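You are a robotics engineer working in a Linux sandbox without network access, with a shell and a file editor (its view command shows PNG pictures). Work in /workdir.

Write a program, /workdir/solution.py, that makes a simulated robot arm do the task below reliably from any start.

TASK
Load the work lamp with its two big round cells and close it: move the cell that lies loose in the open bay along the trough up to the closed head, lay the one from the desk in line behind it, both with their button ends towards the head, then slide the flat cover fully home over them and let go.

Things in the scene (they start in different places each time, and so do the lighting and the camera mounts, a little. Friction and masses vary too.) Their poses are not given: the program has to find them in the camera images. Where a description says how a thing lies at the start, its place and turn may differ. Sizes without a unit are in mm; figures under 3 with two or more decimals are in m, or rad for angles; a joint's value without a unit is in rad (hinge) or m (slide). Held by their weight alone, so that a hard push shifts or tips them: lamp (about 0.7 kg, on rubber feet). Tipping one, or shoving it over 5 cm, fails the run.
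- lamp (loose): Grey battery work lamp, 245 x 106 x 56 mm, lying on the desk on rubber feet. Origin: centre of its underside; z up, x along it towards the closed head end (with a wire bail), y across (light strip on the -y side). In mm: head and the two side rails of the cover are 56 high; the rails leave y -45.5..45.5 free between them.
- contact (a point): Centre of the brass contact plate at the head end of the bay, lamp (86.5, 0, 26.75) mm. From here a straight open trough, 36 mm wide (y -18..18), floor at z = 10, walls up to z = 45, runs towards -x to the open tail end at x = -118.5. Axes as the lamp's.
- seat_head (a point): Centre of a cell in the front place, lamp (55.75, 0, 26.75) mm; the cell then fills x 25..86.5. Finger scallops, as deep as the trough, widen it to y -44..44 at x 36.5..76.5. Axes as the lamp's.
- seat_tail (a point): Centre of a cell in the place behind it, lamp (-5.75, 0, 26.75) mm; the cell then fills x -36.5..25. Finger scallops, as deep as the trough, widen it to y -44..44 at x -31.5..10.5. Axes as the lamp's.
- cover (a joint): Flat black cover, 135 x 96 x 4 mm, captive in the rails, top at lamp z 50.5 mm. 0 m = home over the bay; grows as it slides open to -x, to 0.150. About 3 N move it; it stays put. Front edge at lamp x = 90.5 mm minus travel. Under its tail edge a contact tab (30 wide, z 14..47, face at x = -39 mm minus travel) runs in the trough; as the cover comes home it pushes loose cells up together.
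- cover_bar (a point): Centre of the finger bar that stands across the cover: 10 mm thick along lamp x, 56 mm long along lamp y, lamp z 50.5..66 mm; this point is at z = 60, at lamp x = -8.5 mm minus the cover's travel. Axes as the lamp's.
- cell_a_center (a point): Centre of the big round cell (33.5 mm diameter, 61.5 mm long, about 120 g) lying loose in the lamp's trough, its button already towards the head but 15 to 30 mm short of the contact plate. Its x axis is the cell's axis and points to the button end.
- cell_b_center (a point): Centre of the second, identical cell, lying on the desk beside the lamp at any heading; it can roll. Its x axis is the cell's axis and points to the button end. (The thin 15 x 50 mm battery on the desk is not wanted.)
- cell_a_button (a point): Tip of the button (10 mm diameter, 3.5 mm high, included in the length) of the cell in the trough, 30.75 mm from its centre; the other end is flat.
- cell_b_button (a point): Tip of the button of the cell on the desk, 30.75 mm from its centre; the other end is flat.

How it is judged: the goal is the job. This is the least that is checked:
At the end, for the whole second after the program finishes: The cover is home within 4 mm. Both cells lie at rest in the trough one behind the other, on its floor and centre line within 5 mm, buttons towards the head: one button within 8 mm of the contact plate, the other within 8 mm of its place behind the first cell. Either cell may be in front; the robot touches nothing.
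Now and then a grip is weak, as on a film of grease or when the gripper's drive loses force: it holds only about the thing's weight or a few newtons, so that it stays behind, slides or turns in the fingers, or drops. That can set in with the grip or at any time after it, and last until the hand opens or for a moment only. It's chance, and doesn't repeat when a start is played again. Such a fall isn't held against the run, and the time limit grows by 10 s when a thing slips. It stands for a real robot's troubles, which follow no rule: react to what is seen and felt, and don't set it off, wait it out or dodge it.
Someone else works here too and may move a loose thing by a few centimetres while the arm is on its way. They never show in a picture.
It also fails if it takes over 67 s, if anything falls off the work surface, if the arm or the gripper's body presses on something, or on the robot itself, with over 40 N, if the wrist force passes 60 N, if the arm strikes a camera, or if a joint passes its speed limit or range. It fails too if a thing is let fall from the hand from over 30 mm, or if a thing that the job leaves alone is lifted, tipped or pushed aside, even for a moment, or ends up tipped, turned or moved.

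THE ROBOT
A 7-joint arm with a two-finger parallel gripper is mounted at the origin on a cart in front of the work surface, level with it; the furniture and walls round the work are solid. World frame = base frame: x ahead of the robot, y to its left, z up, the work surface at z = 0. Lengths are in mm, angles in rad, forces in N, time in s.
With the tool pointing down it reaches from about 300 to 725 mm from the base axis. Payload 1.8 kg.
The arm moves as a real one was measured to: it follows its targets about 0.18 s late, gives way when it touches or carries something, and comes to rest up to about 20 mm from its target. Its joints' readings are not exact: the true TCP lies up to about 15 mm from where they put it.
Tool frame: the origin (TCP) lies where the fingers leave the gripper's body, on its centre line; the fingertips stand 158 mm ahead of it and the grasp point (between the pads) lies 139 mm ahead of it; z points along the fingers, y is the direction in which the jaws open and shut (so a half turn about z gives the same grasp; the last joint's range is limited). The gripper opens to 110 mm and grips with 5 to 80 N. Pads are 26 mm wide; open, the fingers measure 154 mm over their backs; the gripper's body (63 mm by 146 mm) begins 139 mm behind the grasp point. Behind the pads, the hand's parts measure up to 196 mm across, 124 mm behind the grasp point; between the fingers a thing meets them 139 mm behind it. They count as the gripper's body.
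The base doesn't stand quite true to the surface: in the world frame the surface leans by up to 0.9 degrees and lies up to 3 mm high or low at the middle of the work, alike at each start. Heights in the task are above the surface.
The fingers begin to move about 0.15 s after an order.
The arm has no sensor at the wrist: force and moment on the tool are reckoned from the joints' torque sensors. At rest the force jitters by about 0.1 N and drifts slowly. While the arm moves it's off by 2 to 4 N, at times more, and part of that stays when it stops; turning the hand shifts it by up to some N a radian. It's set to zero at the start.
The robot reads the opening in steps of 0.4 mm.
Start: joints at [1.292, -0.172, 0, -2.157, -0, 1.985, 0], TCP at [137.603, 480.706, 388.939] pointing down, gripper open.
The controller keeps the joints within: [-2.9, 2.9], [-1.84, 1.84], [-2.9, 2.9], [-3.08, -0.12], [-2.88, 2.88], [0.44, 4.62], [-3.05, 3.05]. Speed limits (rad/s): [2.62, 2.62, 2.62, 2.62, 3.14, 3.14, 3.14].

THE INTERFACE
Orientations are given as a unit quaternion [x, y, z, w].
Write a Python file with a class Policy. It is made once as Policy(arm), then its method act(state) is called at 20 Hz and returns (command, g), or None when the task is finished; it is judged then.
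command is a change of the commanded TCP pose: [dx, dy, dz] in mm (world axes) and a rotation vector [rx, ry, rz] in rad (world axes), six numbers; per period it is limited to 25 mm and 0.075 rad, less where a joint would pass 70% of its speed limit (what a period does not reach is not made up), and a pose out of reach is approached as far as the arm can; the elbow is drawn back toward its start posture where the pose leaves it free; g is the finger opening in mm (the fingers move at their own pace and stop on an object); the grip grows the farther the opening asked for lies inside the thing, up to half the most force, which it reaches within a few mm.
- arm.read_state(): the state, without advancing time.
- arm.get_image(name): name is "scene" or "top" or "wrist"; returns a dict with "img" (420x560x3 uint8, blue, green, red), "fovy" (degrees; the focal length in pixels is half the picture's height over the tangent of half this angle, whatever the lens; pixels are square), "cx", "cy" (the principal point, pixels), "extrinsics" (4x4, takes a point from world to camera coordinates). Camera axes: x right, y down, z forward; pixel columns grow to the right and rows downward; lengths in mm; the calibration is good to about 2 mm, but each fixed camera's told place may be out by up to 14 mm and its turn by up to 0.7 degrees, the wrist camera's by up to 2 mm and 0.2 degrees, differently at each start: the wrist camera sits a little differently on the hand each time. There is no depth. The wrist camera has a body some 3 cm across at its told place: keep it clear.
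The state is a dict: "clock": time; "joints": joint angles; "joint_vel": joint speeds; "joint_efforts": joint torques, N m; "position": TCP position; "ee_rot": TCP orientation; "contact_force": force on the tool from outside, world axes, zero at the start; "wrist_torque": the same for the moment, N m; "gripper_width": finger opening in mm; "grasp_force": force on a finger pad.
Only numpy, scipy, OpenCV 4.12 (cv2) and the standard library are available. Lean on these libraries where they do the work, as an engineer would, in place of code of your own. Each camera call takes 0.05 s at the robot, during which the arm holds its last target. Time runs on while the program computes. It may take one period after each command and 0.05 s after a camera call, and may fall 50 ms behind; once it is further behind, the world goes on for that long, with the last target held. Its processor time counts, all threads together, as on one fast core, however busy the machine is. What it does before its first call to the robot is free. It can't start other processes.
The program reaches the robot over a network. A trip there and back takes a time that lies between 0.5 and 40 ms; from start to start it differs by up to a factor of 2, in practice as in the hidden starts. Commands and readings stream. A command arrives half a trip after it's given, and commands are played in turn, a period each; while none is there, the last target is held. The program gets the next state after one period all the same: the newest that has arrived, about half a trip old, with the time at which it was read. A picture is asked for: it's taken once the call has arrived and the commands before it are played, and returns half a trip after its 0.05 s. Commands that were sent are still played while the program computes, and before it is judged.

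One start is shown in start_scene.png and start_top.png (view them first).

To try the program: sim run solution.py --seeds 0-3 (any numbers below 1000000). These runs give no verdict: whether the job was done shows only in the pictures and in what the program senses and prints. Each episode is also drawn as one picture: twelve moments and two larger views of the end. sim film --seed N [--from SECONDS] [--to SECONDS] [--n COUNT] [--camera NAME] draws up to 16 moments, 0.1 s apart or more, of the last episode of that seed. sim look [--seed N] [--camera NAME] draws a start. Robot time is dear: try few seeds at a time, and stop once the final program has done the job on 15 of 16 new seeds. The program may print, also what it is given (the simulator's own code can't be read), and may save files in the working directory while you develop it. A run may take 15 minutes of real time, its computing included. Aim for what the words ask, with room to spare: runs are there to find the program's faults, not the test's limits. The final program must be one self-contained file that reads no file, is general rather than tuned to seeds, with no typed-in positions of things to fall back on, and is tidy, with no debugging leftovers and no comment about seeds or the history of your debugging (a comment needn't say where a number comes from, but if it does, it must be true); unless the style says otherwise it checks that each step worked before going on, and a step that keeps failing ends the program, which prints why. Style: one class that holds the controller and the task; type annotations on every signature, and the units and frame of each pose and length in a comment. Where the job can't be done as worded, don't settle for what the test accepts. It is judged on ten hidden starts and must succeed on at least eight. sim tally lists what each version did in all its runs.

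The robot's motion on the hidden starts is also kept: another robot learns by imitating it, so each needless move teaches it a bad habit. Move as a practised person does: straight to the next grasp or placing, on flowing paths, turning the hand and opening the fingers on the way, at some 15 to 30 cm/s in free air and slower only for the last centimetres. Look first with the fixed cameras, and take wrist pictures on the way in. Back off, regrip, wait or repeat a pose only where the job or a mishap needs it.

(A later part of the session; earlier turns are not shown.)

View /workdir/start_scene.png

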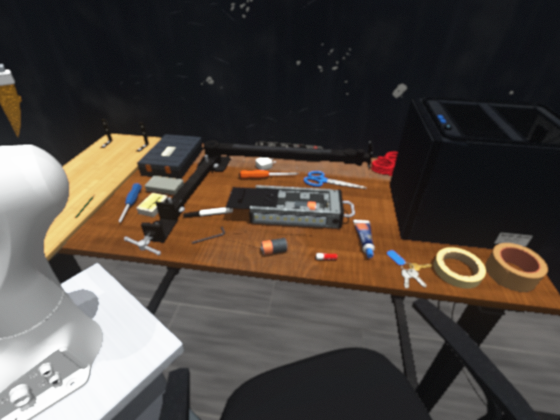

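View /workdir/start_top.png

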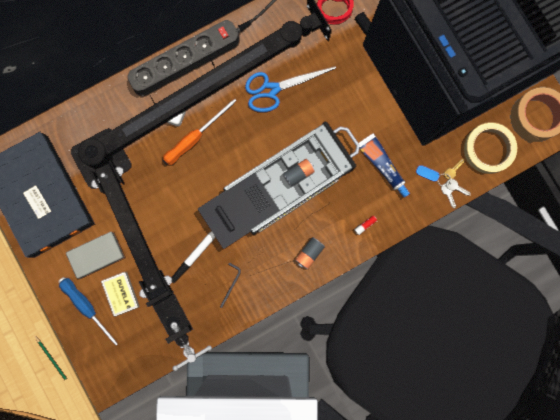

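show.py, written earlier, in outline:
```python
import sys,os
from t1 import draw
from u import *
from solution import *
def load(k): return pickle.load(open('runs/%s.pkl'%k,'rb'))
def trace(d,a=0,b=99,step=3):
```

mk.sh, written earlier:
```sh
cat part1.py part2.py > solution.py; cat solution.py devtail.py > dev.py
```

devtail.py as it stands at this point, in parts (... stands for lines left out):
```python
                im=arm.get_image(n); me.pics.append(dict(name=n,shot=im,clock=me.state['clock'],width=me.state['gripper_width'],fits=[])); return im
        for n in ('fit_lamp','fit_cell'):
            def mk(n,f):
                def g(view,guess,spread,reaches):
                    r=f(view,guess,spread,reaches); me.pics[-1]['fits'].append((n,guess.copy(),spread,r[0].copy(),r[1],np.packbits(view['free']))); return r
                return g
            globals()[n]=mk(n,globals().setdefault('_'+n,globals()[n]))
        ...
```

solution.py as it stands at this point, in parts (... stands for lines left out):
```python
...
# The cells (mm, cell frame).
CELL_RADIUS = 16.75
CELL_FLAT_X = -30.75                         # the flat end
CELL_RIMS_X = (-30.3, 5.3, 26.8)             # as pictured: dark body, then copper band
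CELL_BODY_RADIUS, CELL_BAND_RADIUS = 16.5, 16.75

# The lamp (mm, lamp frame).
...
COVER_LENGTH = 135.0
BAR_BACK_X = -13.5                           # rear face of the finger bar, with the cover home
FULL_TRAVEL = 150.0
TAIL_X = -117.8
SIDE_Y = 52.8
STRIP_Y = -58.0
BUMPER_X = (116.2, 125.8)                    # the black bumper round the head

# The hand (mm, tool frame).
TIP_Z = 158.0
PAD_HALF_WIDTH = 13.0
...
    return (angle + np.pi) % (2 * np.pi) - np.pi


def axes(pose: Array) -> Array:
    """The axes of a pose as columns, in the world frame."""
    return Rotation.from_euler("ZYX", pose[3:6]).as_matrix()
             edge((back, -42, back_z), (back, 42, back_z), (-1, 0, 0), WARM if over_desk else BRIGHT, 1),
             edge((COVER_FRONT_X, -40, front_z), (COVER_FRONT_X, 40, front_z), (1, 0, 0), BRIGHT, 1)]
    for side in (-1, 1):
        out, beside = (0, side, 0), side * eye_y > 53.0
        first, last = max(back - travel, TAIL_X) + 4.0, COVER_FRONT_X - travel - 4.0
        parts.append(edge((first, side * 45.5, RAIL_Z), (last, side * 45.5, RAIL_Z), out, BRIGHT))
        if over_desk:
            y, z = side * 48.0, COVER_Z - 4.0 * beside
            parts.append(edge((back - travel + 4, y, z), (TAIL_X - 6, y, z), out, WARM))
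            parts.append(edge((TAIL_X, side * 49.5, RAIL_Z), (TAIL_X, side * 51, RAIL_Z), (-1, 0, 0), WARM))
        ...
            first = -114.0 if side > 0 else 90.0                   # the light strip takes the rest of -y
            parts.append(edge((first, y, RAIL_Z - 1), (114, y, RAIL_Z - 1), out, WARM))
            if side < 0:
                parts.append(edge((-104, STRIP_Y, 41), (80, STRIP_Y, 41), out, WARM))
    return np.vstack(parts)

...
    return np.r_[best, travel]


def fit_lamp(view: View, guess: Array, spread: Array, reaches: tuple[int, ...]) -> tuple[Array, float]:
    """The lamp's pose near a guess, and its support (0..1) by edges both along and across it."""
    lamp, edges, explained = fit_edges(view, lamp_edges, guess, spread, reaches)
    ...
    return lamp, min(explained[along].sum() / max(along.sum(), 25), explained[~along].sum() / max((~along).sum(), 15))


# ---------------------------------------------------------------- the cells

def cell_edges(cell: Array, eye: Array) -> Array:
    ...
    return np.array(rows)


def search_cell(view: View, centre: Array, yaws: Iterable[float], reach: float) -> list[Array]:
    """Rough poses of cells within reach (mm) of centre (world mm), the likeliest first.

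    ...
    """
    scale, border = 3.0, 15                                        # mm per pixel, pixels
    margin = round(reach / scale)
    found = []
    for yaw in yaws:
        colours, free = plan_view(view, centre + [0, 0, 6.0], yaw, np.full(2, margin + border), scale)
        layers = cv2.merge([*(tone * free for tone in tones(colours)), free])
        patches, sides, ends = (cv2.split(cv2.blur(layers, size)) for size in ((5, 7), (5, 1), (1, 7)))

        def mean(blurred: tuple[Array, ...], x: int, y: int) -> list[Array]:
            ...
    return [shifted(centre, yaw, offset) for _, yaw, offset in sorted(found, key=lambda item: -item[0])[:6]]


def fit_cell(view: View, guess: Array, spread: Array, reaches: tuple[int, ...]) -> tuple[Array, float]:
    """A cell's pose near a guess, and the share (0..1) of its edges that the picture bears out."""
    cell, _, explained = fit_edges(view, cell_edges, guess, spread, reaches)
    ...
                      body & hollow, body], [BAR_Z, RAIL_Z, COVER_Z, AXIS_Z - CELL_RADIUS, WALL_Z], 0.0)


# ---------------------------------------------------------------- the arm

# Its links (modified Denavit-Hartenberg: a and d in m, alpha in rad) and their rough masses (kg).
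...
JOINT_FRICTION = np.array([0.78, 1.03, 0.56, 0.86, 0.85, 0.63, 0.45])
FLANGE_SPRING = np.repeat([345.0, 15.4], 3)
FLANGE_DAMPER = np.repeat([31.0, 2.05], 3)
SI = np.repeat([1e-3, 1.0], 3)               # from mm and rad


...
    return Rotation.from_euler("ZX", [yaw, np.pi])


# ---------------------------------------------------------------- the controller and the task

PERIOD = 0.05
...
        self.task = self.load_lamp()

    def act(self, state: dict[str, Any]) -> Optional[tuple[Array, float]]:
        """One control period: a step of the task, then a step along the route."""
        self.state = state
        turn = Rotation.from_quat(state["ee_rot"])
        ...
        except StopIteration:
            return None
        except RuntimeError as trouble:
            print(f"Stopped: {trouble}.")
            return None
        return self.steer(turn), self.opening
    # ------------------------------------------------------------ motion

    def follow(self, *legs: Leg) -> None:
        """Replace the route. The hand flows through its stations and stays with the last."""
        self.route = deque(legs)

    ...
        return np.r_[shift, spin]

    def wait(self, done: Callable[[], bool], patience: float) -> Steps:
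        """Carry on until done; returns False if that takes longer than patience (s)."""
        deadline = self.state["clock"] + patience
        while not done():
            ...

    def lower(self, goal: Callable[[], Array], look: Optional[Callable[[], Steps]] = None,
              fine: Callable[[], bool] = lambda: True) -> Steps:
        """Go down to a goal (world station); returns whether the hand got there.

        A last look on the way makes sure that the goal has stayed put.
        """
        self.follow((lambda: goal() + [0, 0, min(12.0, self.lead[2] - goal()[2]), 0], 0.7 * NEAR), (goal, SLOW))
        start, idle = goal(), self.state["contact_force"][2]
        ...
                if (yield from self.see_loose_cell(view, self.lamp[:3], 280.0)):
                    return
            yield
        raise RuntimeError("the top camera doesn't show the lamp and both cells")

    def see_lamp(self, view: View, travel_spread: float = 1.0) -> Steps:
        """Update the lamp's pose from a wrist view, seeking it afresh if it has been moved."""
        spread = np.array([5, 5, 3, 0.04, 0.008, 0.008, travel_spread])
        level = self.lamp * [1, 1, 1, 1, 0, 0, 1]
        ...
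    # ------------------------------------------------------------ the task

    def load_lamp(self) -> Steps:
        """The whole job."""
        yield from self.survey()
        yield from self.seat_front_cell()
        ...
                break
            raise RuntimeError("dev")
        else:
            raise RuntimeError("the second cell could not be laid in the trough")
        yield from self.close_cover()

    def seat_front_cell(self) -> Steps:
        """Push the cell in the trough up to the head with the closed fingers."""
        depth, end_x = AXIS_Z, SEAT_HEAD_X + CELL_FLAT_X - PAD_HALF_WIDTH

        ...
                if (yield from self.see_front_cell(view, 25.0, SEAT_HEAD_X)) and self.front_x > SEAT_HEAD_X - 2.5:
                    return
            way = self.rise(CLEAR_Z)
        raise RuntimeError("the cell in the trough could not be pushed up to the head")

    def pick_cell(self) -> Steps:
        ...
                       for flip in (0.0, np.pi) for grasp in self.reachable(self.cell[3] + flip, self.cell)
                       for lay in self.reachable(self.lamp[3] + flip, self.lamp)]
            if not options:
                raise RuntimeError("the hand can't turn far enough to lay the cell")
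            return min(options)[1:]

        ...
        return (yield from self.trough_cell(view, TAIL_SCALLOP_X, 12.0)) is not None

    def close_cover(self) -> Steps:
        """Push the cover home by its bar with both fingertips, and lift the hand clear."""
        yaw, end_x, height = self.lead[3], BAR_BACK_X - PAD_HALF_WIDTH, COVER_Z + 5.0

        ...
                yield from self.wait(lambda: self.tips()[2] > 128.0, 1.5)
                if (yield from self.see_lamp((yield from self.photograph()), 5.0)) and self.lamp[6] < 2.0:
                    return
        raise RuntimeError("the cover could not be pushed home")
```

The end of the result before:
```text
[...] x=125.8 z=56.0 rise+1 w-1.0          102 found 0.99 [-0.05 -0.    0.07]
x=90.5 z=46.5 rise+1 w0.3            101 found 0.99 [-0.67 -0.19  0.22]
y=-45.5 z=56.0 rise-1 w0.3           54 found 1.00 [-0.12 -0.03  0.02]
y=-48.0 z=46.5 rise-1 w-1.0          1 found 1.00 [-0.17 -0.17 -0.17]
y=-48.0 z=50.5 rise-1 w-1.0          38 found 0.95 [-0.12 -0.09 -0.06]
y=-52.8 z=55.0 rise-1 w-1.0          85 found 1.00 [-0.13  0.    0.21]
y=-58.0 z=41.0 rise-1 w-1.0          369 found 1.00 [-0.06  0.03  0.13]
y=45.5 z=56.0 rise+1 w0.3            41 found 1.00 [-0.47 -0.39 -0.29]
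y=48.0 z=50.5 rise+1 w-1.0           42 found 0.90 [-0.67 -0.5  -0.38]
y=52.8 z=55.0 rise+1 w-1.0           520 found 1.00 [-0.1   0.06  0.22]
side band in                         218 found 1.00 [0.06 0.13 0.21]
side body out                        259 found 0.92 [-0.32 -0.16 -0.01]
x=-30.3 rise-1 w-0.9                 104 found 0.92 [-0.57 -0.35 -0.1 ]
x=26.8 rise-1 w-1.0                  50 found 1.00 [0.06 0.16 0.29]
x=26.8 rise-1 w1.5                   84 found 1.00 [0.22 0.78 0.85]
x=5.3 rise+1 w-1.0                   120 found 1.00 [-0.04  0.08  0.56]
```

```bash
cd /workdir; cat > ov.py <<'E'
from show import *
d=load('089332');o=[]
for p in d['pics']:
    if round(p['clock'],2) not in (2.88,8.29,8.74,16.57):continue
    v=make_view(p['shot'])
    n,g,sp,r,q,fr=[f for f in p['fits'] if f[0]=='fit_lamp'][0];v['free']=np.unpackbits(fr).reshape(420,560);r[4:6]=0
    L,q=fit_lamp(v,r,np.array([5,5,6,.04,.008,.008,3]),(4,2,2));k=6
    A=axes(L);H=v['matrix']@np.c_[np.r_[A[:,0]/k,0],np.r_[-A[:,1]/k,0],np.r_[to_world(L,[-70,60,45]),1]]
    im=cv2.warpPerspective(p['shot']['img'],H,(170*k,120*k),flags=cv2.INTER_CUBIC|cv2.WARP_INVERSE_MAP)
    for x in (-31.5,10.5,36.5,76.5,23.5):
        for y in (18,-18,31,-31,44,-44): cv2.drawMarker(im,(round((x+70)*k),round((60-y)*k)),(0,0,255),cv2.MARKER_CROSS,14,1)
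    o.append(im)
cv2.imwrite('m.png',np.vstack([np.hstack(o[:2]),np.hstack(o[2:])]))
E
python3 ov.py
```

View /workdir/m.png

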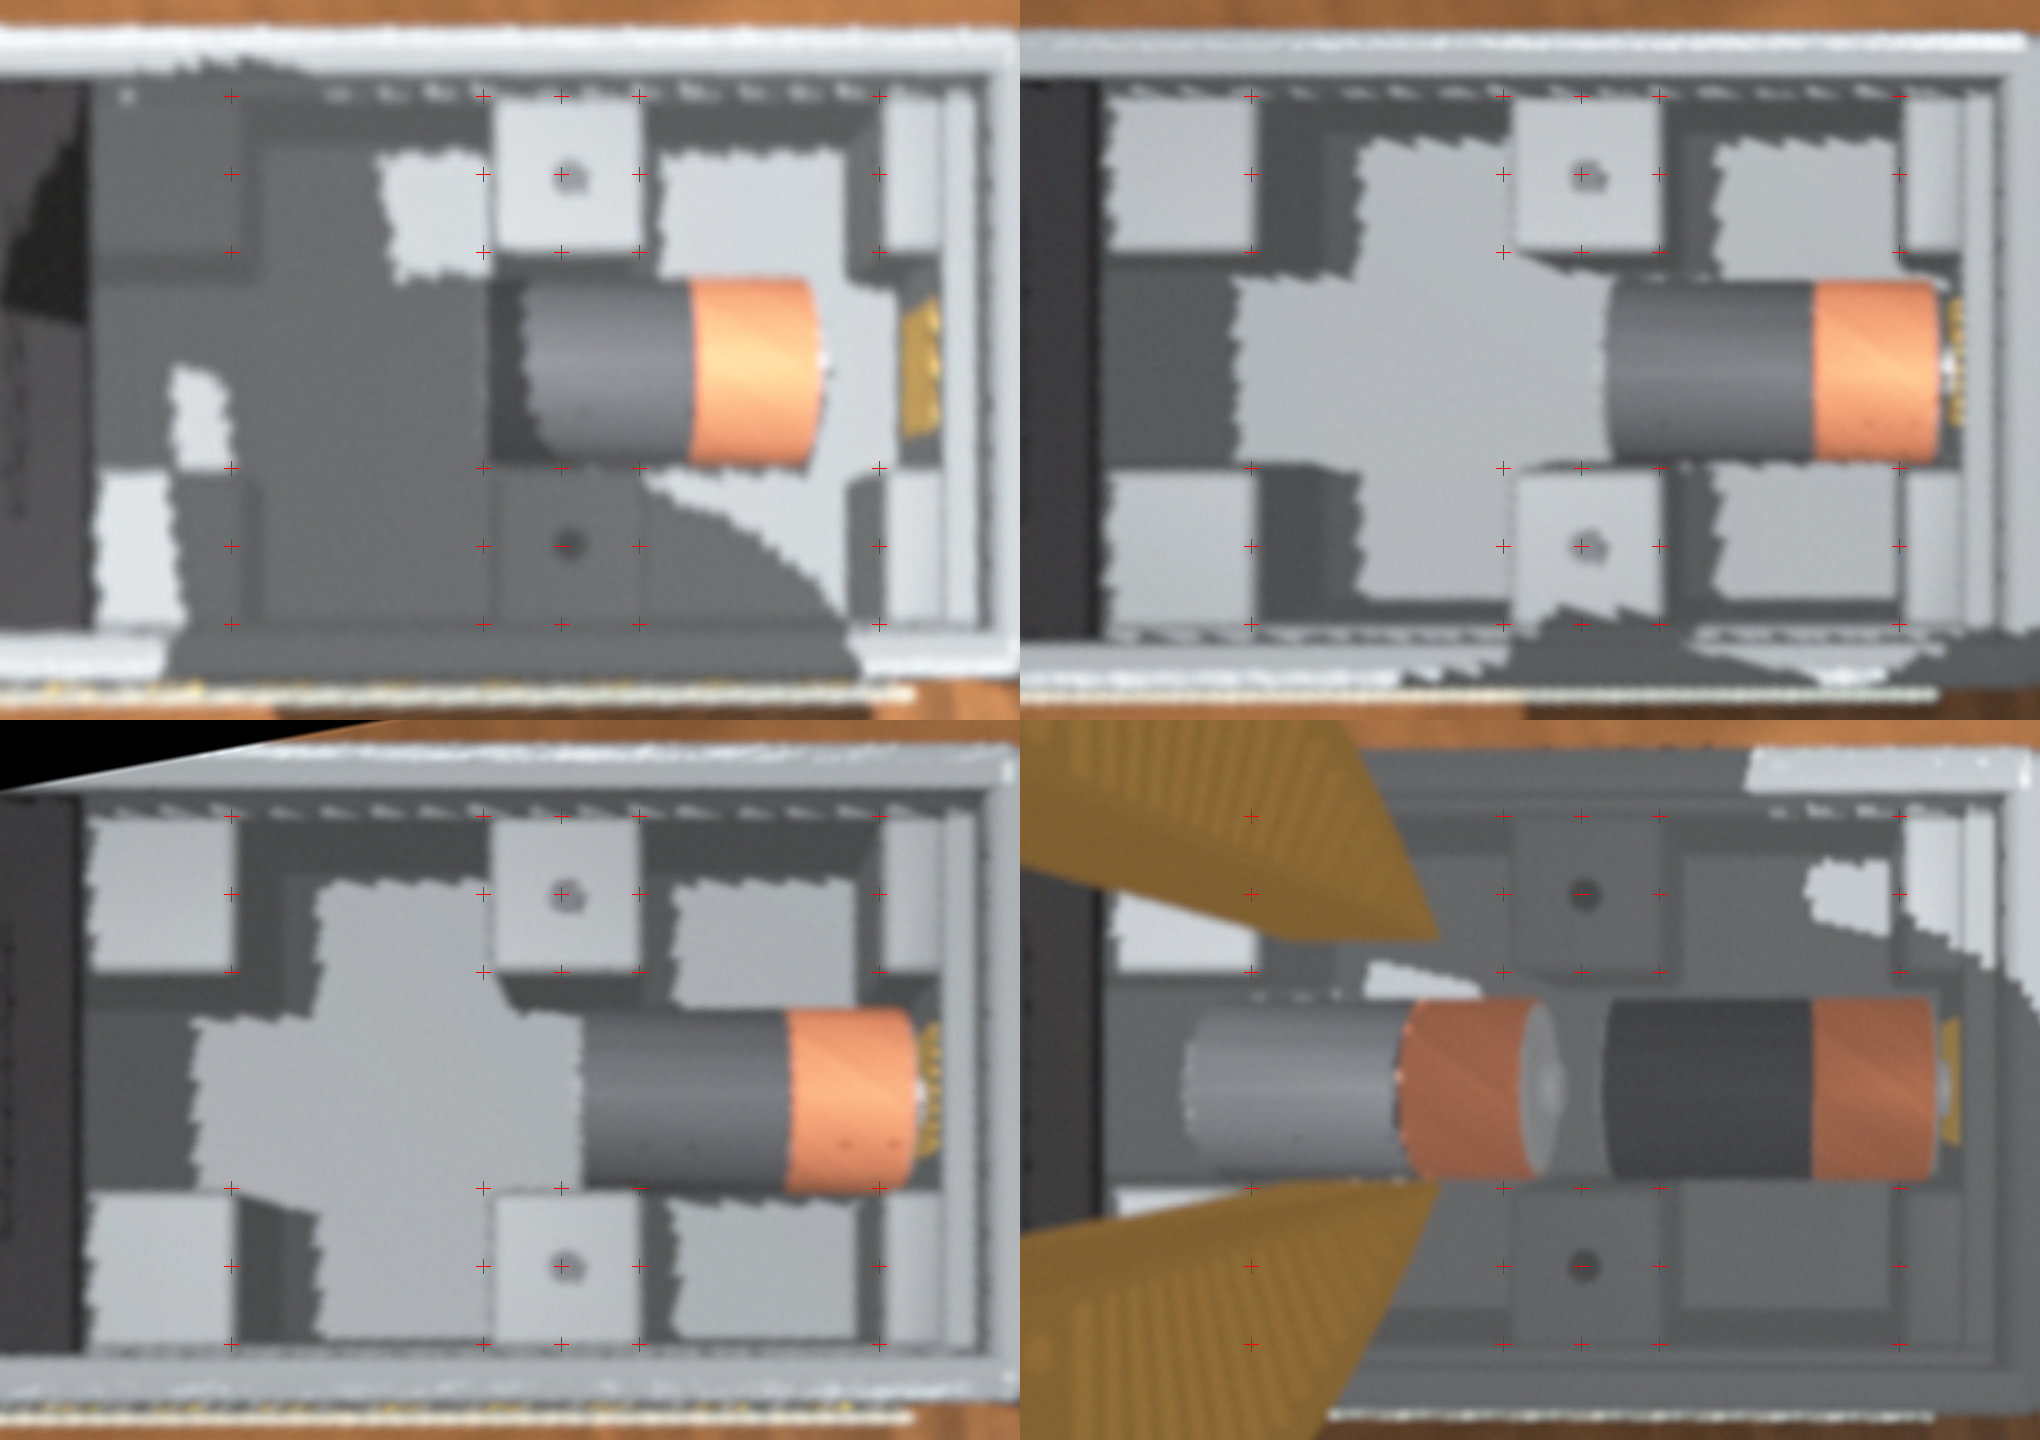

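```bash
cd /workdir; python3 - <<'E'
s=open('part1.py').read()
s=s.replace("CELL_RIMS_X = (-30.3, 5.3, 26.8)","CELL_RIMS_X = (-30.0, 5.3, 26.4)").replace("= 16.5, 16.75","= 16.3, 16.7")
s=s.replace("TAIL_X = -117.8\nSIDE_Y = 52.8\nSTRIP_Y = -58.0\nBUMPER_X = (116.2, 125.8)  ","TAIL_X = -118.0\nSIDE_Y = 53.0\nSTRIP_Y, STRIP_Z = -58.3, 41.0               # outer edge of the light strip\nBUMPER_X = (115.4, 125.0)  ")
s=s.replace("STRIP_Y, 41)","STRIP_Y, STRIP_Z)").replace("side * 45.5","side * 45.3").replace("side * 48.0","side * 47.7").replace("eye_y > 53.0","eye_y > SIDE_Y")
a=s.index("def fit_lamp");b=s.index("# ---------------------------------------------------------------- the cells")
s=s[:a]+'''def fit_lamp(view: View, guess: Array, spread: Array, least: int) -> tuple[Array, float]:
    """The lamp's pose near a guess, and its support (0..1) by the edges both along and across it.

    Full support takes at least so many edge samples of either kind.
    """
    lamp, edges, explained = fit_edges(view, lamp_edges, guess, spread, (7, 4, 2))
    along = np.abs(edges[:, 3]) > 0.5
    return lamp, min(explained[kind].sum() / max(kind.sum(), least) for kind in (along, ~along))


def lamp_solid(lamp: Array) -> Array:
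    """The corners (world mm) of the lamp's body."""
    return to_world(lamp, [(x, y, z) for x in (TAIL_X, BUMPER_X[1]) for y in (-SIDE_Y, SIDE_Y) for z in (0, RAIL_Z)])


def lamp_height(lamp: Array, points: Array) -> Array:
    """How high (mm above the desk) the lamp, its front cell seated, stands at world points (mm)."""
    x, y, _ = to_local(lamp, points).T
    side, on_cover = np.abs(y), x + lamp[6]
    body = (x > TAIL_X) & (x < BUMPER_X[1]) & (y > STRIP_Y) & (y < SIDE_Y)
    scallop = (side < 44) & ((np.abs(x - TAIL_SCALLOP_X) < 21) | (np.abs(x - 56.5) < 20))
    return np.select(
        [(np.abs(on_cover - BAR_BACK_X - 5) < 5) & (side < 28),
         body & (side < SIDE_Y) & ((side > 45.5) | (x > COVER_FRONT_X)),
         (on_cover < COVER_FRONT_X) & (on_cover > COVER_FRONT_X - COVER_LENGTH) & (side < 48),
         body & np.where(side < 18, x < SEAT_HEAD_X + CELL_FLAT_X, scallop),
         body | ((x > BUMPER_X[1]) & (x < BAIL_X) & (side < 36))],
        [BAR_Z, RAIL_Z, COVER_Z, AXIS_Z - CELL_RADIUS, WALL_Z], 0.0)


def lowest_tips(lamp: Array, station: Array, opening: float) -> float:
    """How low (mm above the desk) fingers so far open (mm) can go at a station without meeting the lamp."""
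    heights, thicknesses = np.array(FINGER_PROFILE[:4]).T
    x, y = (grid.ravel() for grid in np.meshgrid(np.linspace(-1, 1, 5) * (PAD_HALF_WIDTH + 1.0), np.arange(0, 28, 2.0)))
    back_z = np.interp(y, thicknesses + 1.0, TIP_Z - heights)      # the backs slope up from the tips
    footprints = (to_world(np.r_[station, 0, 0], np.c_[x, side * (opening / 2 + y), 0 * x]) for side in (-1, 1))
    return max((lamp_height(lamp, points) - back_z).max() for points in footprints)


'''+s[b:]
s=s.replace("# the black bumper round the head\n","# the black bumper round the head\nBAIL_X = 160.0\n")
a=s.index("def fit_cell")
s=s[:a]+'''def fit_cell(view: View, guess: Array, spread: Array) -> tuple[Array, float]:
    """A cell's pose near a guess, and the share (0..1) of its edges that the picture bears out."""
    cell, _, explained = fit_edges(view, cell_edges, guess, spread, (6, 3, 2))
    return cell, explained.sum() / max(len(explained), 24)


def find_cell(view: View, guesses: Iterable[Array], spread: Array) -> Steps:
    """The cell's pose (world) that the picture bears out best, from any of the guesses; or None."""
    best, best_support = None, 0.62
    for count, guess in enumerate(guesses, 1):
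        cell, support = fit_cell(view, guess, spread)
        if support > best_support:
            best, best_support = cell, support
        if best_support > 0.78:
            break
        if count % 3 == 0:
            yield
    return best
'''
# the cell search yields as it goes
s=s.replace("def search_cell(view: View, centre: Array, yaws: Iterable[float], reach: float) -> list[Array]:","def search_cell(view: View, centre: Array, yaws: Iterable[float], reach: float) -> Steps:")
s=s.replace("    found = []\n    for yaw in yaws:\n","    found = []\n    for count, yaw in enumerate(yaws, 1):\n        if count % 12 == 0:\n            yield\n")
open('part1.py','w').write(s)

s=open('part2.py').read()
s="\n\n"+s[s.index("# ---------------------------------------------------------------- the arm"):s.index("# ---------------------------------------------------------------- the controller")]
open('part2.py','w').write(s)
E
cat > part3.py <<'E'
# ---------------------------------------------------------------- the controller and the task

PERIOD = 0.05
LAG = 0.15                                   # s from a station's command to the arm's being there
SMOOTHING = np.hanning(9)[1:-1] / np.hanning(9).sum()      # rounds a route's corners
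FAST, NEAR, SLOW = 270.0, 130.0, 55.0        # mm/s: in free air, closing in, the last centimetres
TURN_RATE = 1.35                             # rad/s
TURN_RANGE = 2.7                             # rad of the last joint, either way, that plans may use
GRIP_DEPTH = 11.0                            # mm from a held cell's axis down to the fingertips
CLEAR_Z = 78.0                               # mm above the desk: the fingertips and a held cell clear the lamp
SHUT, GRIPPING, ON_BAR, CLOSE_ROUND, ROUND, ENDWISE, WIDE = 0.0, 22.0, 30.0, 43.0, 52.0, 76.0, 90.0  # openings, mm
COVER_FORCE = 3.0
ANY_YAW = np.arange(0, 2 * np.pi, np.pi / 12)
TRIES = 4


class Policy:
    """Runs the task as a generator, a step each period, while the hand follows the route it has set."""

    def __init__(self, arm: Any) -> None:
        self.arm = arm
        self.state = arm.read_state()
        self.opening = float(self.state["gripper_width"])          # as ordered, mm
        self.turn = Rotation.from_quat(self.state["ee_rot"])       # commanded tool axes, world
        self.position = np.array(self.state["position"], float)    # commanded TCP, world mm
        self.station = np.r_[self.position + self.turn.apply([0, 0, TIP_Z]), self.turn.as_euler("ZYX")[0]]  # as read

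        self.route: deque[Leg] = deque()
        self.lead = self.station.copy()                            # the station that runs along the route
        self.trail = deque([self.lead] * len(SMOOTHING), len(SMOOTHING))
        self.smoothed = deque([self.lead] * 3, 3)
        self.history = deque([np.r_[self.state["clock"], self.lead]], 12)   # clock, commanded station
        self.error = np.zeros(3)                                   # from the fingertips to their due place, world mm
        self.trim = np.zeros(6)                                    # integrated error, world mm and rad
        self.sense = np.zeros(7)                                   # which way each joint is to move, -1..1
        self.effort = np.zeros(3)                                  # force the fingertips are to exert, world N

        tool = np.eye(4)
        tool[:3, :3], tool[:3, 3] = self.turn.as_matrix(), self.position
        self.mount = np.asarray(arm.get_image("wrist")["extrinsics"]) @ tool    # tool to wrist camera, mm
        self.pictured = -np.inf                                    # clock at the last wrist picture

        self.lamp = np.zeros(7)                                    # pose, world
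        self.front_x = 0.0                                         # centre of the front cell, lamp x, mm
        self.cell = np.zeros(6)                                    # pose of the second cell, world
        self.grip = np.zeros(6)                                    # its pose in the station's frame while held
        self.task = self.load_lamp()

    def act(self, state: dict[str, Any]) -> Optional[tuple[Array, float]]:
        """One control period: a step of the task, then a step along the route."""
        self.state = state
        turn = Rotation.from_quat(state["ee_rot"])
        yaw = self.station[3] + wrap(turn.as_euler("ZYX")[0] - self.station[3])
        self.station = np.r_[state["position"] + turn.apply([0, 0, TIP_Z]), yaw]
        try:
            next(self.task)
        except StopIteration:
            return None
        except RuntimeError as trouble:
            print(f"Stopped: {trouble}.")
            return None
        return self.steer(turn), self.opening

    # ------------------------------------------------------------ following a route

    def follow(self, *legs: Leg) -> None:
        """Replace the route. The hand flows through its stations and stays with the last."""
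        self.route = deque(legs)

    def advance(self) -> Array:
        """Move the lead one period along the route; returns the smoothed station (world)."""
        left = PERIOD
        while self.route:
            goal, speed = self.route[0]
            way = goal() - self.lead
            needed = max(np.linalg.norm(way[:3]) / speed, abs(way[3]) / TURN_RATE, 1e-9)
            self.lead = self.lead + way * min(1.0, left / needed)
            left -= needed
            if left <= 0 or len(self.route) == 1:
                break
            self.route.popleft()
        self.trail.append(self.lead)
        return SMOOTHING @ np.array(self.trail)

    def steer(self, turn: Rotation) -> Array:
        """This period's command (world mm, rad), given the tool's axes as read (world).

        The target leads the station by as much as the arm's springs must stretch to overcome its
        inertia, damping and friction; feedback takes up the rest.
        """
        self.smoothed.append(self.advance())
        before, station, after = self.smoothed
        velocity = np.insert(after - before, 3, [0, 0]) / (2 * PERIOD)
        acceleration = np.insert(after - 2 * station + before, 3, [0, 0]) / PERIOD ** 2
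        self.history.append(np.r_[self.state["clock"], station])
        clocks, *columns = np.array(self.history).T
        due = np.array([np.interp(self.state["clock"] - LAG, clocks, column) for column in columns])
        self.error = due[:3] - self.station[:3]
        error = np.r_[self.error, (down(due[3]) * turn.inv()).as_rotvec()]

        jacobian, stiffness, damping, inertia = arm_model(self.state["joints"], self.station[:3])
        inverse = np.linalg.pinv(jacobian)
        elbow_drift = (np.eye(7) - inverse @ jacobian) @ self.state["joint_vel"]
        rates = inverse @ (SI * velocity) + elbow_drift
        self.sense += 0.45 * (np.clip((rates + 5.0 * inverse @ (SI * error)) / 0.02, -1, 1) - self.sense)
        torque = (0.9 * inertia @ inverse @ (SI * acceleration) + damping @ rates
                  + 0.85 * JOINT_FRICTION * self.sense + self.effort @ jacobian[:3])

        calm = 1 / (1 + (np.linalg.norm(velocity[:3]) / 120.0) ** 2 + (velocity[5] / 0.8) ** 2)
        limit = np.repeat([10.0, 0.04], 3)
        self.trim = np.clip(self.trim + 1.6 * PERIOD * calm * error, -limit, limit)
        offset = jacobian @ np.linalg.solve(stiffness, torque) / SI + self.trim + 0.3 * np.clip(error, -limit, limit)

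        wanted = Rotation.from_rotvec(offset[3:]) * down(station[3])
        shift = station[:3] + offset[:3] - wanted.apply([0, 0, TIP_Z]) - self.position
        spin = (wanted * self.turn.inv()).as_rotvec()
        shift *= min(1.0, 24.0 / (np.linalg.norm(shift) + 1e-9))
        spin *= min(1.0, 0.074 / (np.linalg.norm(spin) + 1e-9))
        self.position = self.position + shift
        self.turn = Rotation.from_rotvec(spin) * self.turn
        return np.r_[shift, spin]

    # ------------------------------------------------------------ moves

    def wait(self, done: Callable[[], bool], patience: float) -> Steps:
        """Carry on until done; returns False if that takes longer than patience (s)."""
        deadline = self.state["clock"] + patience
        while not done():
            if self.state["clock"] > deadline:
                return False
            yield
        return True

    def at_lamp(self, x: float, y: float, z: float, yaw: float) -> Array:
        """The station (world) at a point (lamp frame, mm), turned along the lamp the way nearer to yaw."""
        return np.r_[to_world(self.lamp, [x, y, z]), aligned(yaw, self.lamp[3])]

    def tips(self) -> Array:
        """Where the fingertips are (lamp frame, mm)."""
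        return to_local(self.lamp, self.station[:3])

    def rise(self, height: float) -> list[Leg]:
        """The leg straight up to a height (mm above the desk), unless the hand is that high already."""
        climb = height - to_local(self.lamp, self.lead[:3])[2]
        station = self.lead + [0, 0, climb, 0]
        return [(lambda: station, NEAR)] if climb > 0 else []

    def close_in(self, way: list[Leg], goal: Callable[[], Array], hover: float, slack: float,
                 look: Callable[[], Steps], fine: Callable[[], bool] = lambda: True) -> Steps:
        """Go by a way to hover (mm) above a goal (world station), looking at it on the way in.

        Returns True once a fresh picture confirms the goal and the hand is within slack (mm) of
        its plumb line; False if the goal can't be made out or fine stops holding.
        """
        def above(height: float) -> Array:
            return goal() + [0, 0, height, 0]

        top = max(hover + 20.0, CLEAR_Z - to_local(self.lamp, goal()[:3])[2])
        self.follow(*way, (lambda: above(top), FAST), (lambda: above(hover), NEAR))
        deadline, misses, confirmed = self.state["clock"] + 10.0, 0, False
        while self.state["clock"] < deadline and misses < 4 and fine():
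            *off, height, twist = self.station - goal()
            aside = np.linalg.norm(off)
            if confirmed and height < hover + 28.0 and aside < slack + 0.25 * max(height - hover, 0) and abs(twist) < 0.08:
                return True
            pause = 0.6 if aside > 30.0 else 0.4 if confirmed else 0.25
            if aside < 130.0 and abs(twist) < 0.9 and self.state["clock"] > self.pictured + pause:
                before = goal()
                seen = yield from look()
                confirmed = seen and aside < 30.0 and np.linalg.norm((goal() - before)[:2]) < 5.0
                misses = 0 if seen else misses + (aside < 30.0)
            else:
                yield
        return False

    def lower(self, goal: Callable[[], Array], look: Optional[Callable[[], Steps]] = None,
              fine: Callable[[], bool] = lambda: True) -> Steps:
        """Go down to a goal (world station); returns whether the hand got there.

        A last look on the way makes sure that the goal has stayed put.
        """
        self.follow((lambda: goal() + [0, 0, min(12.0, self.lead[2] - goal()[2]), 0], 0.75 * NEAR), (goal, SLOW))
        start, idle = goal(), self.state["contact_force"][2]
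        deadline = self.state["clock"] + 3.0
        while self.state["clock"] < deadline and fine():
            height = self.station[2] - goal()[2]
            if height < 1.5:
                return True
            if self.state["contact_force"][2] - idle > 6.0 or (self.error[2] < -8.0 and len(self.route) == 1):
                return height < 6.0
            if look and height > 15.0 and self.state["clock"] > self.pictured + 0.45:
                yield from look()
                look = None
                if np.linalg.norm((goal() - start)[:2]) > 6.0:
                    return False
            yield
        return False

    def push(self, height: float, end_x: float, speed: float, force: float) -> Steps:
        """Push along the lamp's centre line, at a height (mm) and a speed (mm/s), up to a stop.

        force (N) is what the thing takes to move; the stop should hold the fingertips at end_x (lamp x, mm).
        """
        yaw, start_x = self.lead[3], to_local(self.lamp, self.lead[:3])[0]
        self.follow((lambda: self.at_lamp(min(start_x + 10.0, end_x), 0, height, yaw), SLOW),
                    (lambda: self.at_lamp(max(min(start_x + 10.0, end_x), end_x - 12.0), 0, height, yaw), speed),
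                    (lambda: self.at_lamp(end_x + 4.0, 0, height, yaw), 0.7 * SLOW))
        passed: deque[float] = deque(maxlen=4)
        deadline = self.state["clock"] + 5.0
        while self.state["clock"] < deadline and self.tips()[0] < end_x + 3.0:
            passed.append(self.tips()[0])
            ahead = axes(self.lamp)[:, 0]
            self.effort = force * ahead * np.clip((self.tips()[0] - start_x) / 5.0, 0, 1)
            behind = self.error @ ahead
            if behind > 14.0 or (len(self.route) == 1 and behind > 1.0 and len(passed) == 4 and np.ptp(passed) < 0.6):
                break
            yield
        self.effort = np.zeros(3)

    # ------------------------------------------------------------ seeing and feeling

    def photograph(self) -> Steps:
        """A wrist view with the hand masked out. Its "hand" is the station's frame as a pose (world)."""
        shot = self.arm.get_image("wrist")
        openings = (self.state["gripper_width"], self.arm.read_state()["gripper_width"])
        self.pictured = self.state["clock"]
        yield
        view = make_view(shot)
        tool = view["camera"] @ self.mount
        upright = Rotation.from_matrix(tool[:3, :3] * [1, -1, -1])
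        view["hand"] = np.r_[tool[:3] @ [0, 0, TIP_Z, 1], upright.as_euler("ZYX")]
        return hidden(view, [solid @ tool[:3, :3].T + tool[:3, 3] for width in openings for solid in hand_solids(width)])

    def survey(self) -> Steps:
        """Find the lamp and both cells with the top camera."""
        for _ in range(TRIES):
            view = make_view(self.arm.get_image("top"))
            sight, eye = view["camera"][:3, 2:].T
            middle = eye - sight * eye[2] / sight[2]
            rough = search_lamp(view, middle, np.arange(0, 2 * np.pi, 0.11), 260.0, 0.95 * FULL_TRAVEL)
            self.lamp, support = fit_lamp(view, rough, np.array([8, 8, 1, 0.1, 0.003, 0.003, 8]), 20)
            if (support > 0.55 and (yield from self.see_front_cell(view, SEAT_HEAD_X - 22.0))
                    and (yield from self.see_desk_cell(view, self.lamp[:3], 280.0))):
                return
            yield
        raise RuntimeError("the top camera doesn't show the lamp and both cells")

    def see_lamp(self, view: View, travel_spread: float = 1.0) -> Steps:
        """Update the lamp's pose from a wrist view, seeking it afresh if it has been moved."""
        spread = np.array([5, 5, 3, 0.04, 0.008, 0.008, travel_spread])
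        guess = self.lamp * [1, 1, 1, 1, 0.5, 0.5, 1]
        lamp, support = fit_lamp(view, guess, spread, 6)
        if support < 0.7:
            yield
            rough = search_lamp(view, guess[:3], guess[3] + np.linspace(-0.42, 0.42, 13), 80.0, guess[6])
            yield
            moved, moved_support = fit_lamp(view, np.r_[rough[:4], guess[4:]], spread, 20)
            if moved_support > support + 0.1:
                lamp, support = moved, moved_support
        if support > 0.55:
            self.lamp = lamp
        return support > 0.55

    def trough_cell(self, view: View, x: float) -> Steps:
        """The lamp x (mm) of a cell that lies in the trough near x, its button to the head; or None."""
        reach = 27.0
        centre = to_world(self.lamp, [x, 0, AXIS_Z])
        guesses = yield from search_cell(view, centre, [self.lamp[3]], reach)
        cell = yield from find_cell(view, [*guesses[:2], np.r_[centre, self.lamp[3:6]]],
                                    np.array([6, 6, 2, 0.05, 0.02, 0.01]))
        if cell is None:
            return None
        seen_x, y, z = to_local(self.lamp, cell[:3])
        lies = abs(y) < 4.0 and abs(z - AXIS_Z) < 6.0 and abs(wrap(cell[3] - self.lamp[3])) < 0.12
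        return seen_x if lies and abs(seen_x - x) < reach + 5.0 else None

    def see_front_cell(self, view: View, near_x: float) -> Steps:
        """Update the front cell's place, sought near near_x (lamp x, mm)."""
        x = yield from self.trough_cell(view, near_x)
        if x is not None:
            self.front_x = min(x, SEAT_HEAD_X)
        return x is not None

    def see_cell(self, view: View, centre: Array, reach: float, spread: Array) -> Steps:
        """Update the second cell's pose, sought at centre (world mm) and then within reach (mm) of it."""
        cell = yield from find_cell(view, [np.r_[centre, self.cell[3:5], 0]], spread)
        if cell is None:
            guesses = yield from search_cell(view, centre, ANY_YAW, reach)
            cell = yield from find_cell(view, guesses, spread)
        if cell is not None:
            self.cell = cell
        return cell is not None

    def see_desk_cell(self, view: View, near: Array, reach: float) -> Steps:
        """Seek the second cell on the desk, within reach (mm) of near (world mm)."""
        centre = np.r_[near[:2], self.lamp[2] + CELL_RADIUS]
        return (yield from self.see_cell(hidden(view, [lamp_solid(self.lamp)]), centre, reach,
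                                         np.array([6, 6, 2, 0.3, 0.01, 0.01])))

    def see_stray_cell(self, view: View, near: Array, reach: float) -> Steps:
        """Seek the second cell on the lamp, at any height and slant, within reach (mm) of near (world mm)."""
        front = cell_solid(np.r_[to_world(self.lamp, [self.front_x, 0, AXIS_Z]), self.lamp[3:6]])
        return (yield from self.see_cell(hidden(view, [front]), near, reach, np.array([8, 8, 15, 0.3, 0.2, 0.01])))

    def held_cell(self, view: View) -> Array:
        """The pose (world) in which a wrist view should show the held cell."""
        turn = Rotation.from_matrix(axes(view["hand"]) @ axes(self.grip))
        return np.r_[to_world(view["hand"], self.grip[:3]), turn.as_euler("ZYX")]

    def see_grip(self, view: View) -> Steps:
        """Update how the cell sits between the fingers, in case it has slid or turned."""
        guess = self.held_cell(view)
        guesses = [guess + [0, 0, 0, 0, slant, 0] for slant in (0.0, 0.3, -0.3, 0.6, -0.6)]
        cell = yield from find_cell(view, guesses, np.array([3, 3, 2, 0.01, 0.05, 0.01]))
        if cell is not None:
            turn = Rotation.from_matrix(axes(view["hand"]).T @ axes(cell))
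            self.grip = np.r_[to_local(view["hand"], cell[:3]), turn.as_euler("ZYX")[:2], 0.0]
        return cell is not None

    def holding(self) -> bool:
        """Whether the jaws are closed on a cell's sides."""
        return self.opening == GRIPPING and abs(self.state["gripper_width"] - 2 * CELL_RADIUS) < 6.0

    # ------------------------------------------------------------ the task

    def load_lamp(self) -> Steps:
        """The whole job."""
        yield from self.survey()
        for _ in range(TRIES + 1):
            if not self.holding():
                if self.front_x < SEAT_HEAD_X - 3.0:
                    yield from self.seat_front_cell()
                yield from self.pick_cell()
            if self.holding() and (yield from self.lay_cell()):
                break
            if not self.holding() and (yield from self.seek_cell()):
                break
        else:
            raise RuntimeError("the second cell could not be laid in the trough")
        yield from self.close_cover()

    def seat_front_cell(self) -> Steps:
        """Push the cell in the trough up to the head with the closed fingers."""
        end_x = SEAT_HEAD_X + CELL_FLAT_X - PAD_HALF_WIDTH
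        yaw = (hand_yaws(self.lamp[3], self.lamp) or hand_yaws(self.lamp[3] + np.pi, self.lamp))[0]

        def goal() -> Array:
            """Just behind the cell, or midway between it and the cover if there is little room."""
            flat_x, cover_x = self.front_x + CELL_FLAT_X, COVER_FRONT_X - self.lamp[6]
            return self.at_lamp(max(flat_x - PAD_HALF_WIDTH - 8.0, (flat_x + cover_x) / 2), 0, AXIS_Z, yaw)

        def look() -> Steps:
            self.opening = SHUT
            view = yield from self.photograph()
            return (yield from self.see_lamp(view)) and (yield from self.see_front_cell(view, self.front_x))

        start = self.lead.copy()
        way = [(lambda: goal() + [*0.06 * (start - goal())[:2], 105.0, 0], FAST)]
        for _ in range(TRIES):
            if ((yield from self.close_in(way, goal, 38.0, 3.0, look))
                    and (yield from self.wait(lambda: self.state["gripper_width"] < 15.0, 1.0))
                    and (yield from self.lower(goal, look))):
                yield from self.push(AXIS_Z, end_x, SLOW, 0.0)
                self.follow((lambda: self.at_lamp(end_x - 4.0, 0, AXIS_Z + 8.0, yaw), NEAR),
                            (lambda: self.at_lamp(end_x - 4.0, 0, RAIL_Z + 10.0, yaw), NEAR))
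                view = yield from self.photograph()
                yield from self.see_lamp(view)
                if (yield from self.see_front_cell(view, SEAT_HEAD_X - 10.0)) and self.front_x > SEAT_HEAD_X - 2.5:
                    if self.on_desk():
                        yield from self.see_desk_cell(view, self.cell[:3], 80.0)
                    return
            way = self.rise(CLEAR_Z)
        raise RuntimeError("the cell in the trough could not be pushed up to the head")

    def on_desk(self) -> bool:
        """Whether the second cell was last seen on the desk rather than on the lamp."""
        return self.cell[2] - self.lamp[2] < CELL_RADIUS + 8.0 and not lamp_height(self.lamp, self.cell[None, :3])[0]

    def grasp_station(self, yaw: float, opening: float) -> Array:
        """The station (world) round the second cell's middle, as deep as the lamp lets the fingers go."""
        station = np.r_[self.cell[:3] - [0, 0, GRIP_DEPTH], yaw]
        station[2] = max(station[2], self.lamp[2] + lowest_tips(self.lamp, station, opening) + 2.0)
        return station

    def fits_round(self, yaw: float, opening: float) -> bool:
        """Whether fingers at a yaw (world) and an opening (mm) get below the second cell's axis."""
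        return self.grasp_station(yaw, opening)[2] < self.cell[2] - 2.5

    def reach_cell(self, choose_yaw: Callable[[], float], opening: float) -> Steps:
        """Bring fingers of an opening (mm) down round the second cell; returns whether they got there."""
        yaw, heading = choose_yaw(), self.cell[3]

        def goal() -> Array:
            return self.grasp_station(yaw + wrap(self.cell[3] - heading), opening)

        def look() -> Steps:
            nonlocal yaw, heading
            view = yield from self.photograph()
            on_desk = self.on_desk()
            yield from self.see_lamp(view)
            seen = yield from (self.see_desk_cell if on_desk else self.see_stray_cell)(view, self.cell[:3], 80.0)
            if abs(wrap(self.cell[3] - heading)) > 0.2:
                yaw, heading = choose_yaw(), self.cell[3]
            return seen

        def fine() -> bool:
            if self.tips()[2] > RAIL_Z:
                self.opening = opening
            return goal()[2] < self.cell[2] - 2.5

        way = list(self.route) if len(self.route) > 1 else self.rise(RAIL_Z + 10.0)
        way.append((lambda: np.r_[0.85 * start[:2] + 0.15 * goal()[:2], max(start[2], self.lamp[2] + CLEAR_Z),
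                                  0.85 * start[3] + 0.15 * goal()[3]], FAST))
        start = self.lead.copy()
        return (yield from self.close_in(way, goal, 38.0, 3.0, look, fine)) and (yield from self.lower(goal, look))

    def pick_cell(self) -> Steps:
        """Grasp the second cell across its middle."""
        def choose_yaw() -> float:
            """Of the two grasps, the one that turns the hand least from here to the trough."""
            options = [(abs(grasp - self.lead[3]) + abs(lay - grasp) + 0.1 * flip, grasp) for flip in (0.0, np.pi)
                       for grasp in hand_yaws(self.cell[3] + flip, self.cell)
                       for lay in hand_yaws(self.lamp[3] + flip, self.lamp)]
            if not options:
                raise RuntimeError("the hand can't turn far enough to lay the cell")
            return min(options)[1]

        if not self.fits_round(self.cell[3], CLOSE_ROUND):
            yield from self.free_cell()
            return
        opening = ROUND if self.fits_round(self.cell[3], ROUND + 6.0) else CLOSE_ROUND
        if not (yield from self.reach_cell(choose_yaw, opening)):
            return
        flip = np.pi * (abs(wrap(self.cell[3] - self.station[3])) > np.pi / 2)
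        self.grip = np.array([0.0, 0.0, self.cell[2] - self.lead[2], flip, self.cell[4], 0.0])
        for _ in range(2):
            self.opening = GRIPPING
            if (yield from self.wait(lambda: self.holding() and self.state["grasp_force"] > 15.0, 0.8)):
                return
            self.opening = opening
            yield from self.wait(lambda: self.state["gripper_width"] > CLOSE_ROUND - 3.0, 0.8)

    def free_cell(self) -> Steps:
        """Take a cell that lies too close to the lamp by its ends, and set it down further off."""
        def choose_yaw() -> float:
            yaws = [yaw for side in (-1, 1) for yaw in hand_yaws(self.cell[3] + side * np.pi / 2, self.cell)]
            return min(yaws, key=lambda yaw: abs(yaw - self.lead[3]))

        if not self.fits_round(self.cell[3] + np.pi / 2, ENDWISE):
            raise RuntimeError("the second cell lies where the fingers can't get round it")
        if not (yield from self.reach_cell(choose_yaw, ENDWISE)):
            return
        self.opening = 2 * GRIPPING
        if (yield from self.wait(lambda: self.state["grasp_force"] > 15.0, 0.8)):
            x, y, z = to_local(self.lamp, self.cell[:3])
            place = np.r_[to_world(self.lamp, [x, np.copysign(SIDE_Y + 65.0, y), 0])[:2],
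                          self.lead[2] + CELL_RADIUS - z, self.lead[3]]
            height = self.lead[2] + (6.0 if self.on_desk() else 45.0)
            lifted, over = (np.r_[station[:2], height, station[3]] for station in (self.lead, place))
            self.follow((lambda: lifted, NEAR), (lambda: over, NEAR))
            yield from self.wait(lambda: np.linalg.norm((self.station - over)[:2]) < 10.0, 3.0)
            yield from self.lower(lambda: place)
        self.opening = ENDWISE
        yield from self.wait(lambda: self.state["gripper_width"] > ENDWISE - 8.0, 0.8)

    def lay_cell(self) -> Steps:
        """Carry the held cell to the place behind the first and let go; returns whether it lies there."""
        yaw = hand_yaws(self.lamp[3] - np.pi * round(self.grip[3] / np.pi), self.lamp)[0]

        def goal() -> Array:
            """The fingers in the rear scallops, the cell clear of the cover and down on the floor."""
            gap_middle = (COVER_FRONT_X - self.lamp[6] + self.front_x + CELL_FLAT_X) / 2
            slant = abs(self.grip[4])
            height = AXIS_Z + max(0.0, -CELL_FLAT_X * np.sin(slant) - CELL_RADIUS * (1 - np.cos(slant)) - 2.0)
            station = self.at_lamp(max(gap_middle, TAIL_SCALLOP_X), 0, height, yaw)
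            station[:3] -= Rotation.from_euler("z", station[3]).apply(self.grip[:3])
            return station

        def look() -> Steps:
            view = yield from self.photograph()
            gripped = yield from self.see_grip(view)
            return (yield from self.see_lamp(hidden(view, [cell_solid(self.held_cell(view))]))) and gripped

        start, (_, y, z) = self.lead.copy(), self.tips()
        drift = np.clip(0.5 * (abs(y) - 95.0) / np.linalg.norm((goal() - start)[:2]), 0, 0.3)
        way = [(lambda: start + [0, 0, 22.0, 0], NEAR),
               (lambda: start + [*drift * (goal() - start)[:2], max(CLEAR_Z - z, 25.0),
                                 np.clip(goal()[3] - start[3], -0.5, 0.5) * (drift > 0)], 1.3 * NEAR)]
        if not ((yield from self.close_in(way, goal, 38.0, 1.5, look, self.holding))
                and (yield from self.lower(goal, look, self.holding))):
            return False
        self.opening = CLOSE_ROUND
        yield from self.wait(lambda: self.state["gripper_width"] > 2 * CELL_RADIUS + 1.0, 1.0)
        self.follow(*self.rise(CLEAR_Z))
        yield from self.wait(lambda: self.tips()[2] > AXIS_Z - GRIP_DEPTH + 4.0, 0.5)
        view = yield from self.photograph()
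        yield from self.see_lamp(view)
        return (yield from self.trough_cell(view, TAIL_SCALLOP_X)) is not None

    def seek_cell(self) -> Steps:
        """Find the second cell again after a mishap; returns whether it lies in its place after all."""
        lost_at = self.station.copy()
        self.follow((lambda: lost_at, NEAR))
        for height in (CLEAR_Z + 20.0, 190.0, 300.0):
            self.follow(*self.rise(height))
            yield from self.wait(lambda: self.tips()[2] > CLEAR_Z - 10.0, 2.0)
            self.opening = WIDE
            yield from self.wait(lambda: self.tips()[2] > height - 8.0 and self.state["gripper_width"] > WIDE - 3.0, 2.0)
            last = None
            for _ in range(2 * TRIES):
                view = yield from self.photograph()
                if (yield from self.see_lamp(view, 3.0)):
                    yield from self.see_front_cell(view, self.front_x)
                    if (yield from self.trough_cell(view, TAIL_SCALLOP_X)) is not None:
                        return True
                if not ((yield from self.see_desk_cell(view, (self.station if last is None else last)[:3], 1.2 * height))
                        or (yield from self.see_stray_cell(view, to_world(self.lamp, [0, 0, WALL_Z + 8.0]), 110.0))):
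                    break
                if last is not None and np.linalg.norm((self.cell - last)[:2]) < 3.0:
                    return False
                last = self.cell.copy()
        raise RuntimeError("the second cell is nowhere to be seen at rest")

    def close_cover(self) -> Steps:
        """Push the cover home by its bar with both fingertips, and lift the hand clear."""
        yaw = min((yaw for flip in (0.0, np.pi) for yaw in hand_yaws(self.lamp[3] + flip, self.lamp)),
                  key=lambda yaw: abs(yaw - self.lead[3]))
        end_x, height = BAR_BACK_X - PAD_HALF_WIDTH, COVER_Z + 5.0

        def goal() -> Array:
            return self.at_lamp(end_x - self.lamp[6] - 8.0, 0, height, yaw)

        def look() -> Steps:
            self.opening = ON_BAR
            return (yield from self.see_lamp((yield from self.photograph())))

        for _ in range(TRIES):
            way = [*self.rise(RAIL_Z + 10.0), (lambda: goal() + [*0.7 * (start - goal())[:2], 38.0, 0], FAST)]
            start = self.lead.copy()
            if (yield from self.close_in(way, goal, 18.0, 3.0, look)) and (yield from self.lower(goal)):
                yield from self.push(height, end_x, NEAR, COVER_FORCE)
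                self.lamp[6] = np.clip(end_x - self.tips()[0], 0.0, self.lamp[6])
            x = self.tips()[0]
            self.follow(*[(lambda: self.at_lamp(x - 6.0, 0, BAR_Z + 4.0, yaw), NEAR)] * (self.tips()[2] < BAR_Z),
                        (lambda: self.at_lamp(x - 12.0, 0, 140.0, yaw), 1.5 * NEAR))
            yield from self.wait(lambda: self.tips()[2] > BAR_Z, 1.5)
            self.opening = WIDE
            yield from self.wait(lambda: self.tips()[2] > 132.0, 1.5)
            if (yield from self.see_lamp((yield from self.photograph()), 5.0)) and self.lamp[6] < 2.0:
                return
        raise RuntimeError("the cover could not be pushed home")
E
python3 - <<'E'
s=open('/workdir/part1.py').read()
s=s.replace('''def axes(pose''','''def aligned(yaw: float, heading: float) -> float:
    """The yaw nearest to yaw that lies along heading, one way or the other."""
    return yaw + wrap(2 * (heading - yaw)) / 2


def axes(pose''')
open('/workdir/part1.py','w').write(s)
s=open('/workdir/part2.py').read()
s+='''def hand_yaws(heading: float, place: Array) -> list[float]:
    """The hand's yaw for a heading (world) at a place (world mm), if the last joint turns that far."""
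    bearing = np.arctan2(place[1], place[0])
    twist = wrap(heading - bearing)
    return [bearing + twist] if abs(twist) < TURN_RANGE else []


'''
s=s.replace("SI = np.repeat","TURN_RANGE = 2.7                             # rad of the last joint, either way, that plans may use\nSI = np.repeat")
open('/workdir/part2.py','w').write(s)
s=open('/workdir/part3.py').read()
s=s.replace("TURN_RANGE = 2.7                             # rad of the last joint, either way, that plans may use\n","")
open('/workdir/part3.py','w').write(s)
s=open('/workdir/devtail.py').read()
s=s.replace("def g(view,guess,spread,reaches):","def g(view,guess,spread,*a):").replace("r=f(view,guess,spread,reaches)","r=f(view,guess,spread,*a)")
open('/workdir/devtail.py','w').write(s)
E
echo 'cat part1.py part2.py part3.py > solution.py; cat solution.py devtail.py > dev.py' > mk.sh
sh mk.sh; sim run dev.py --seeds 0-0; python3 show.py $(ls -t runs | head -1 | cut -c1-6) tf
```

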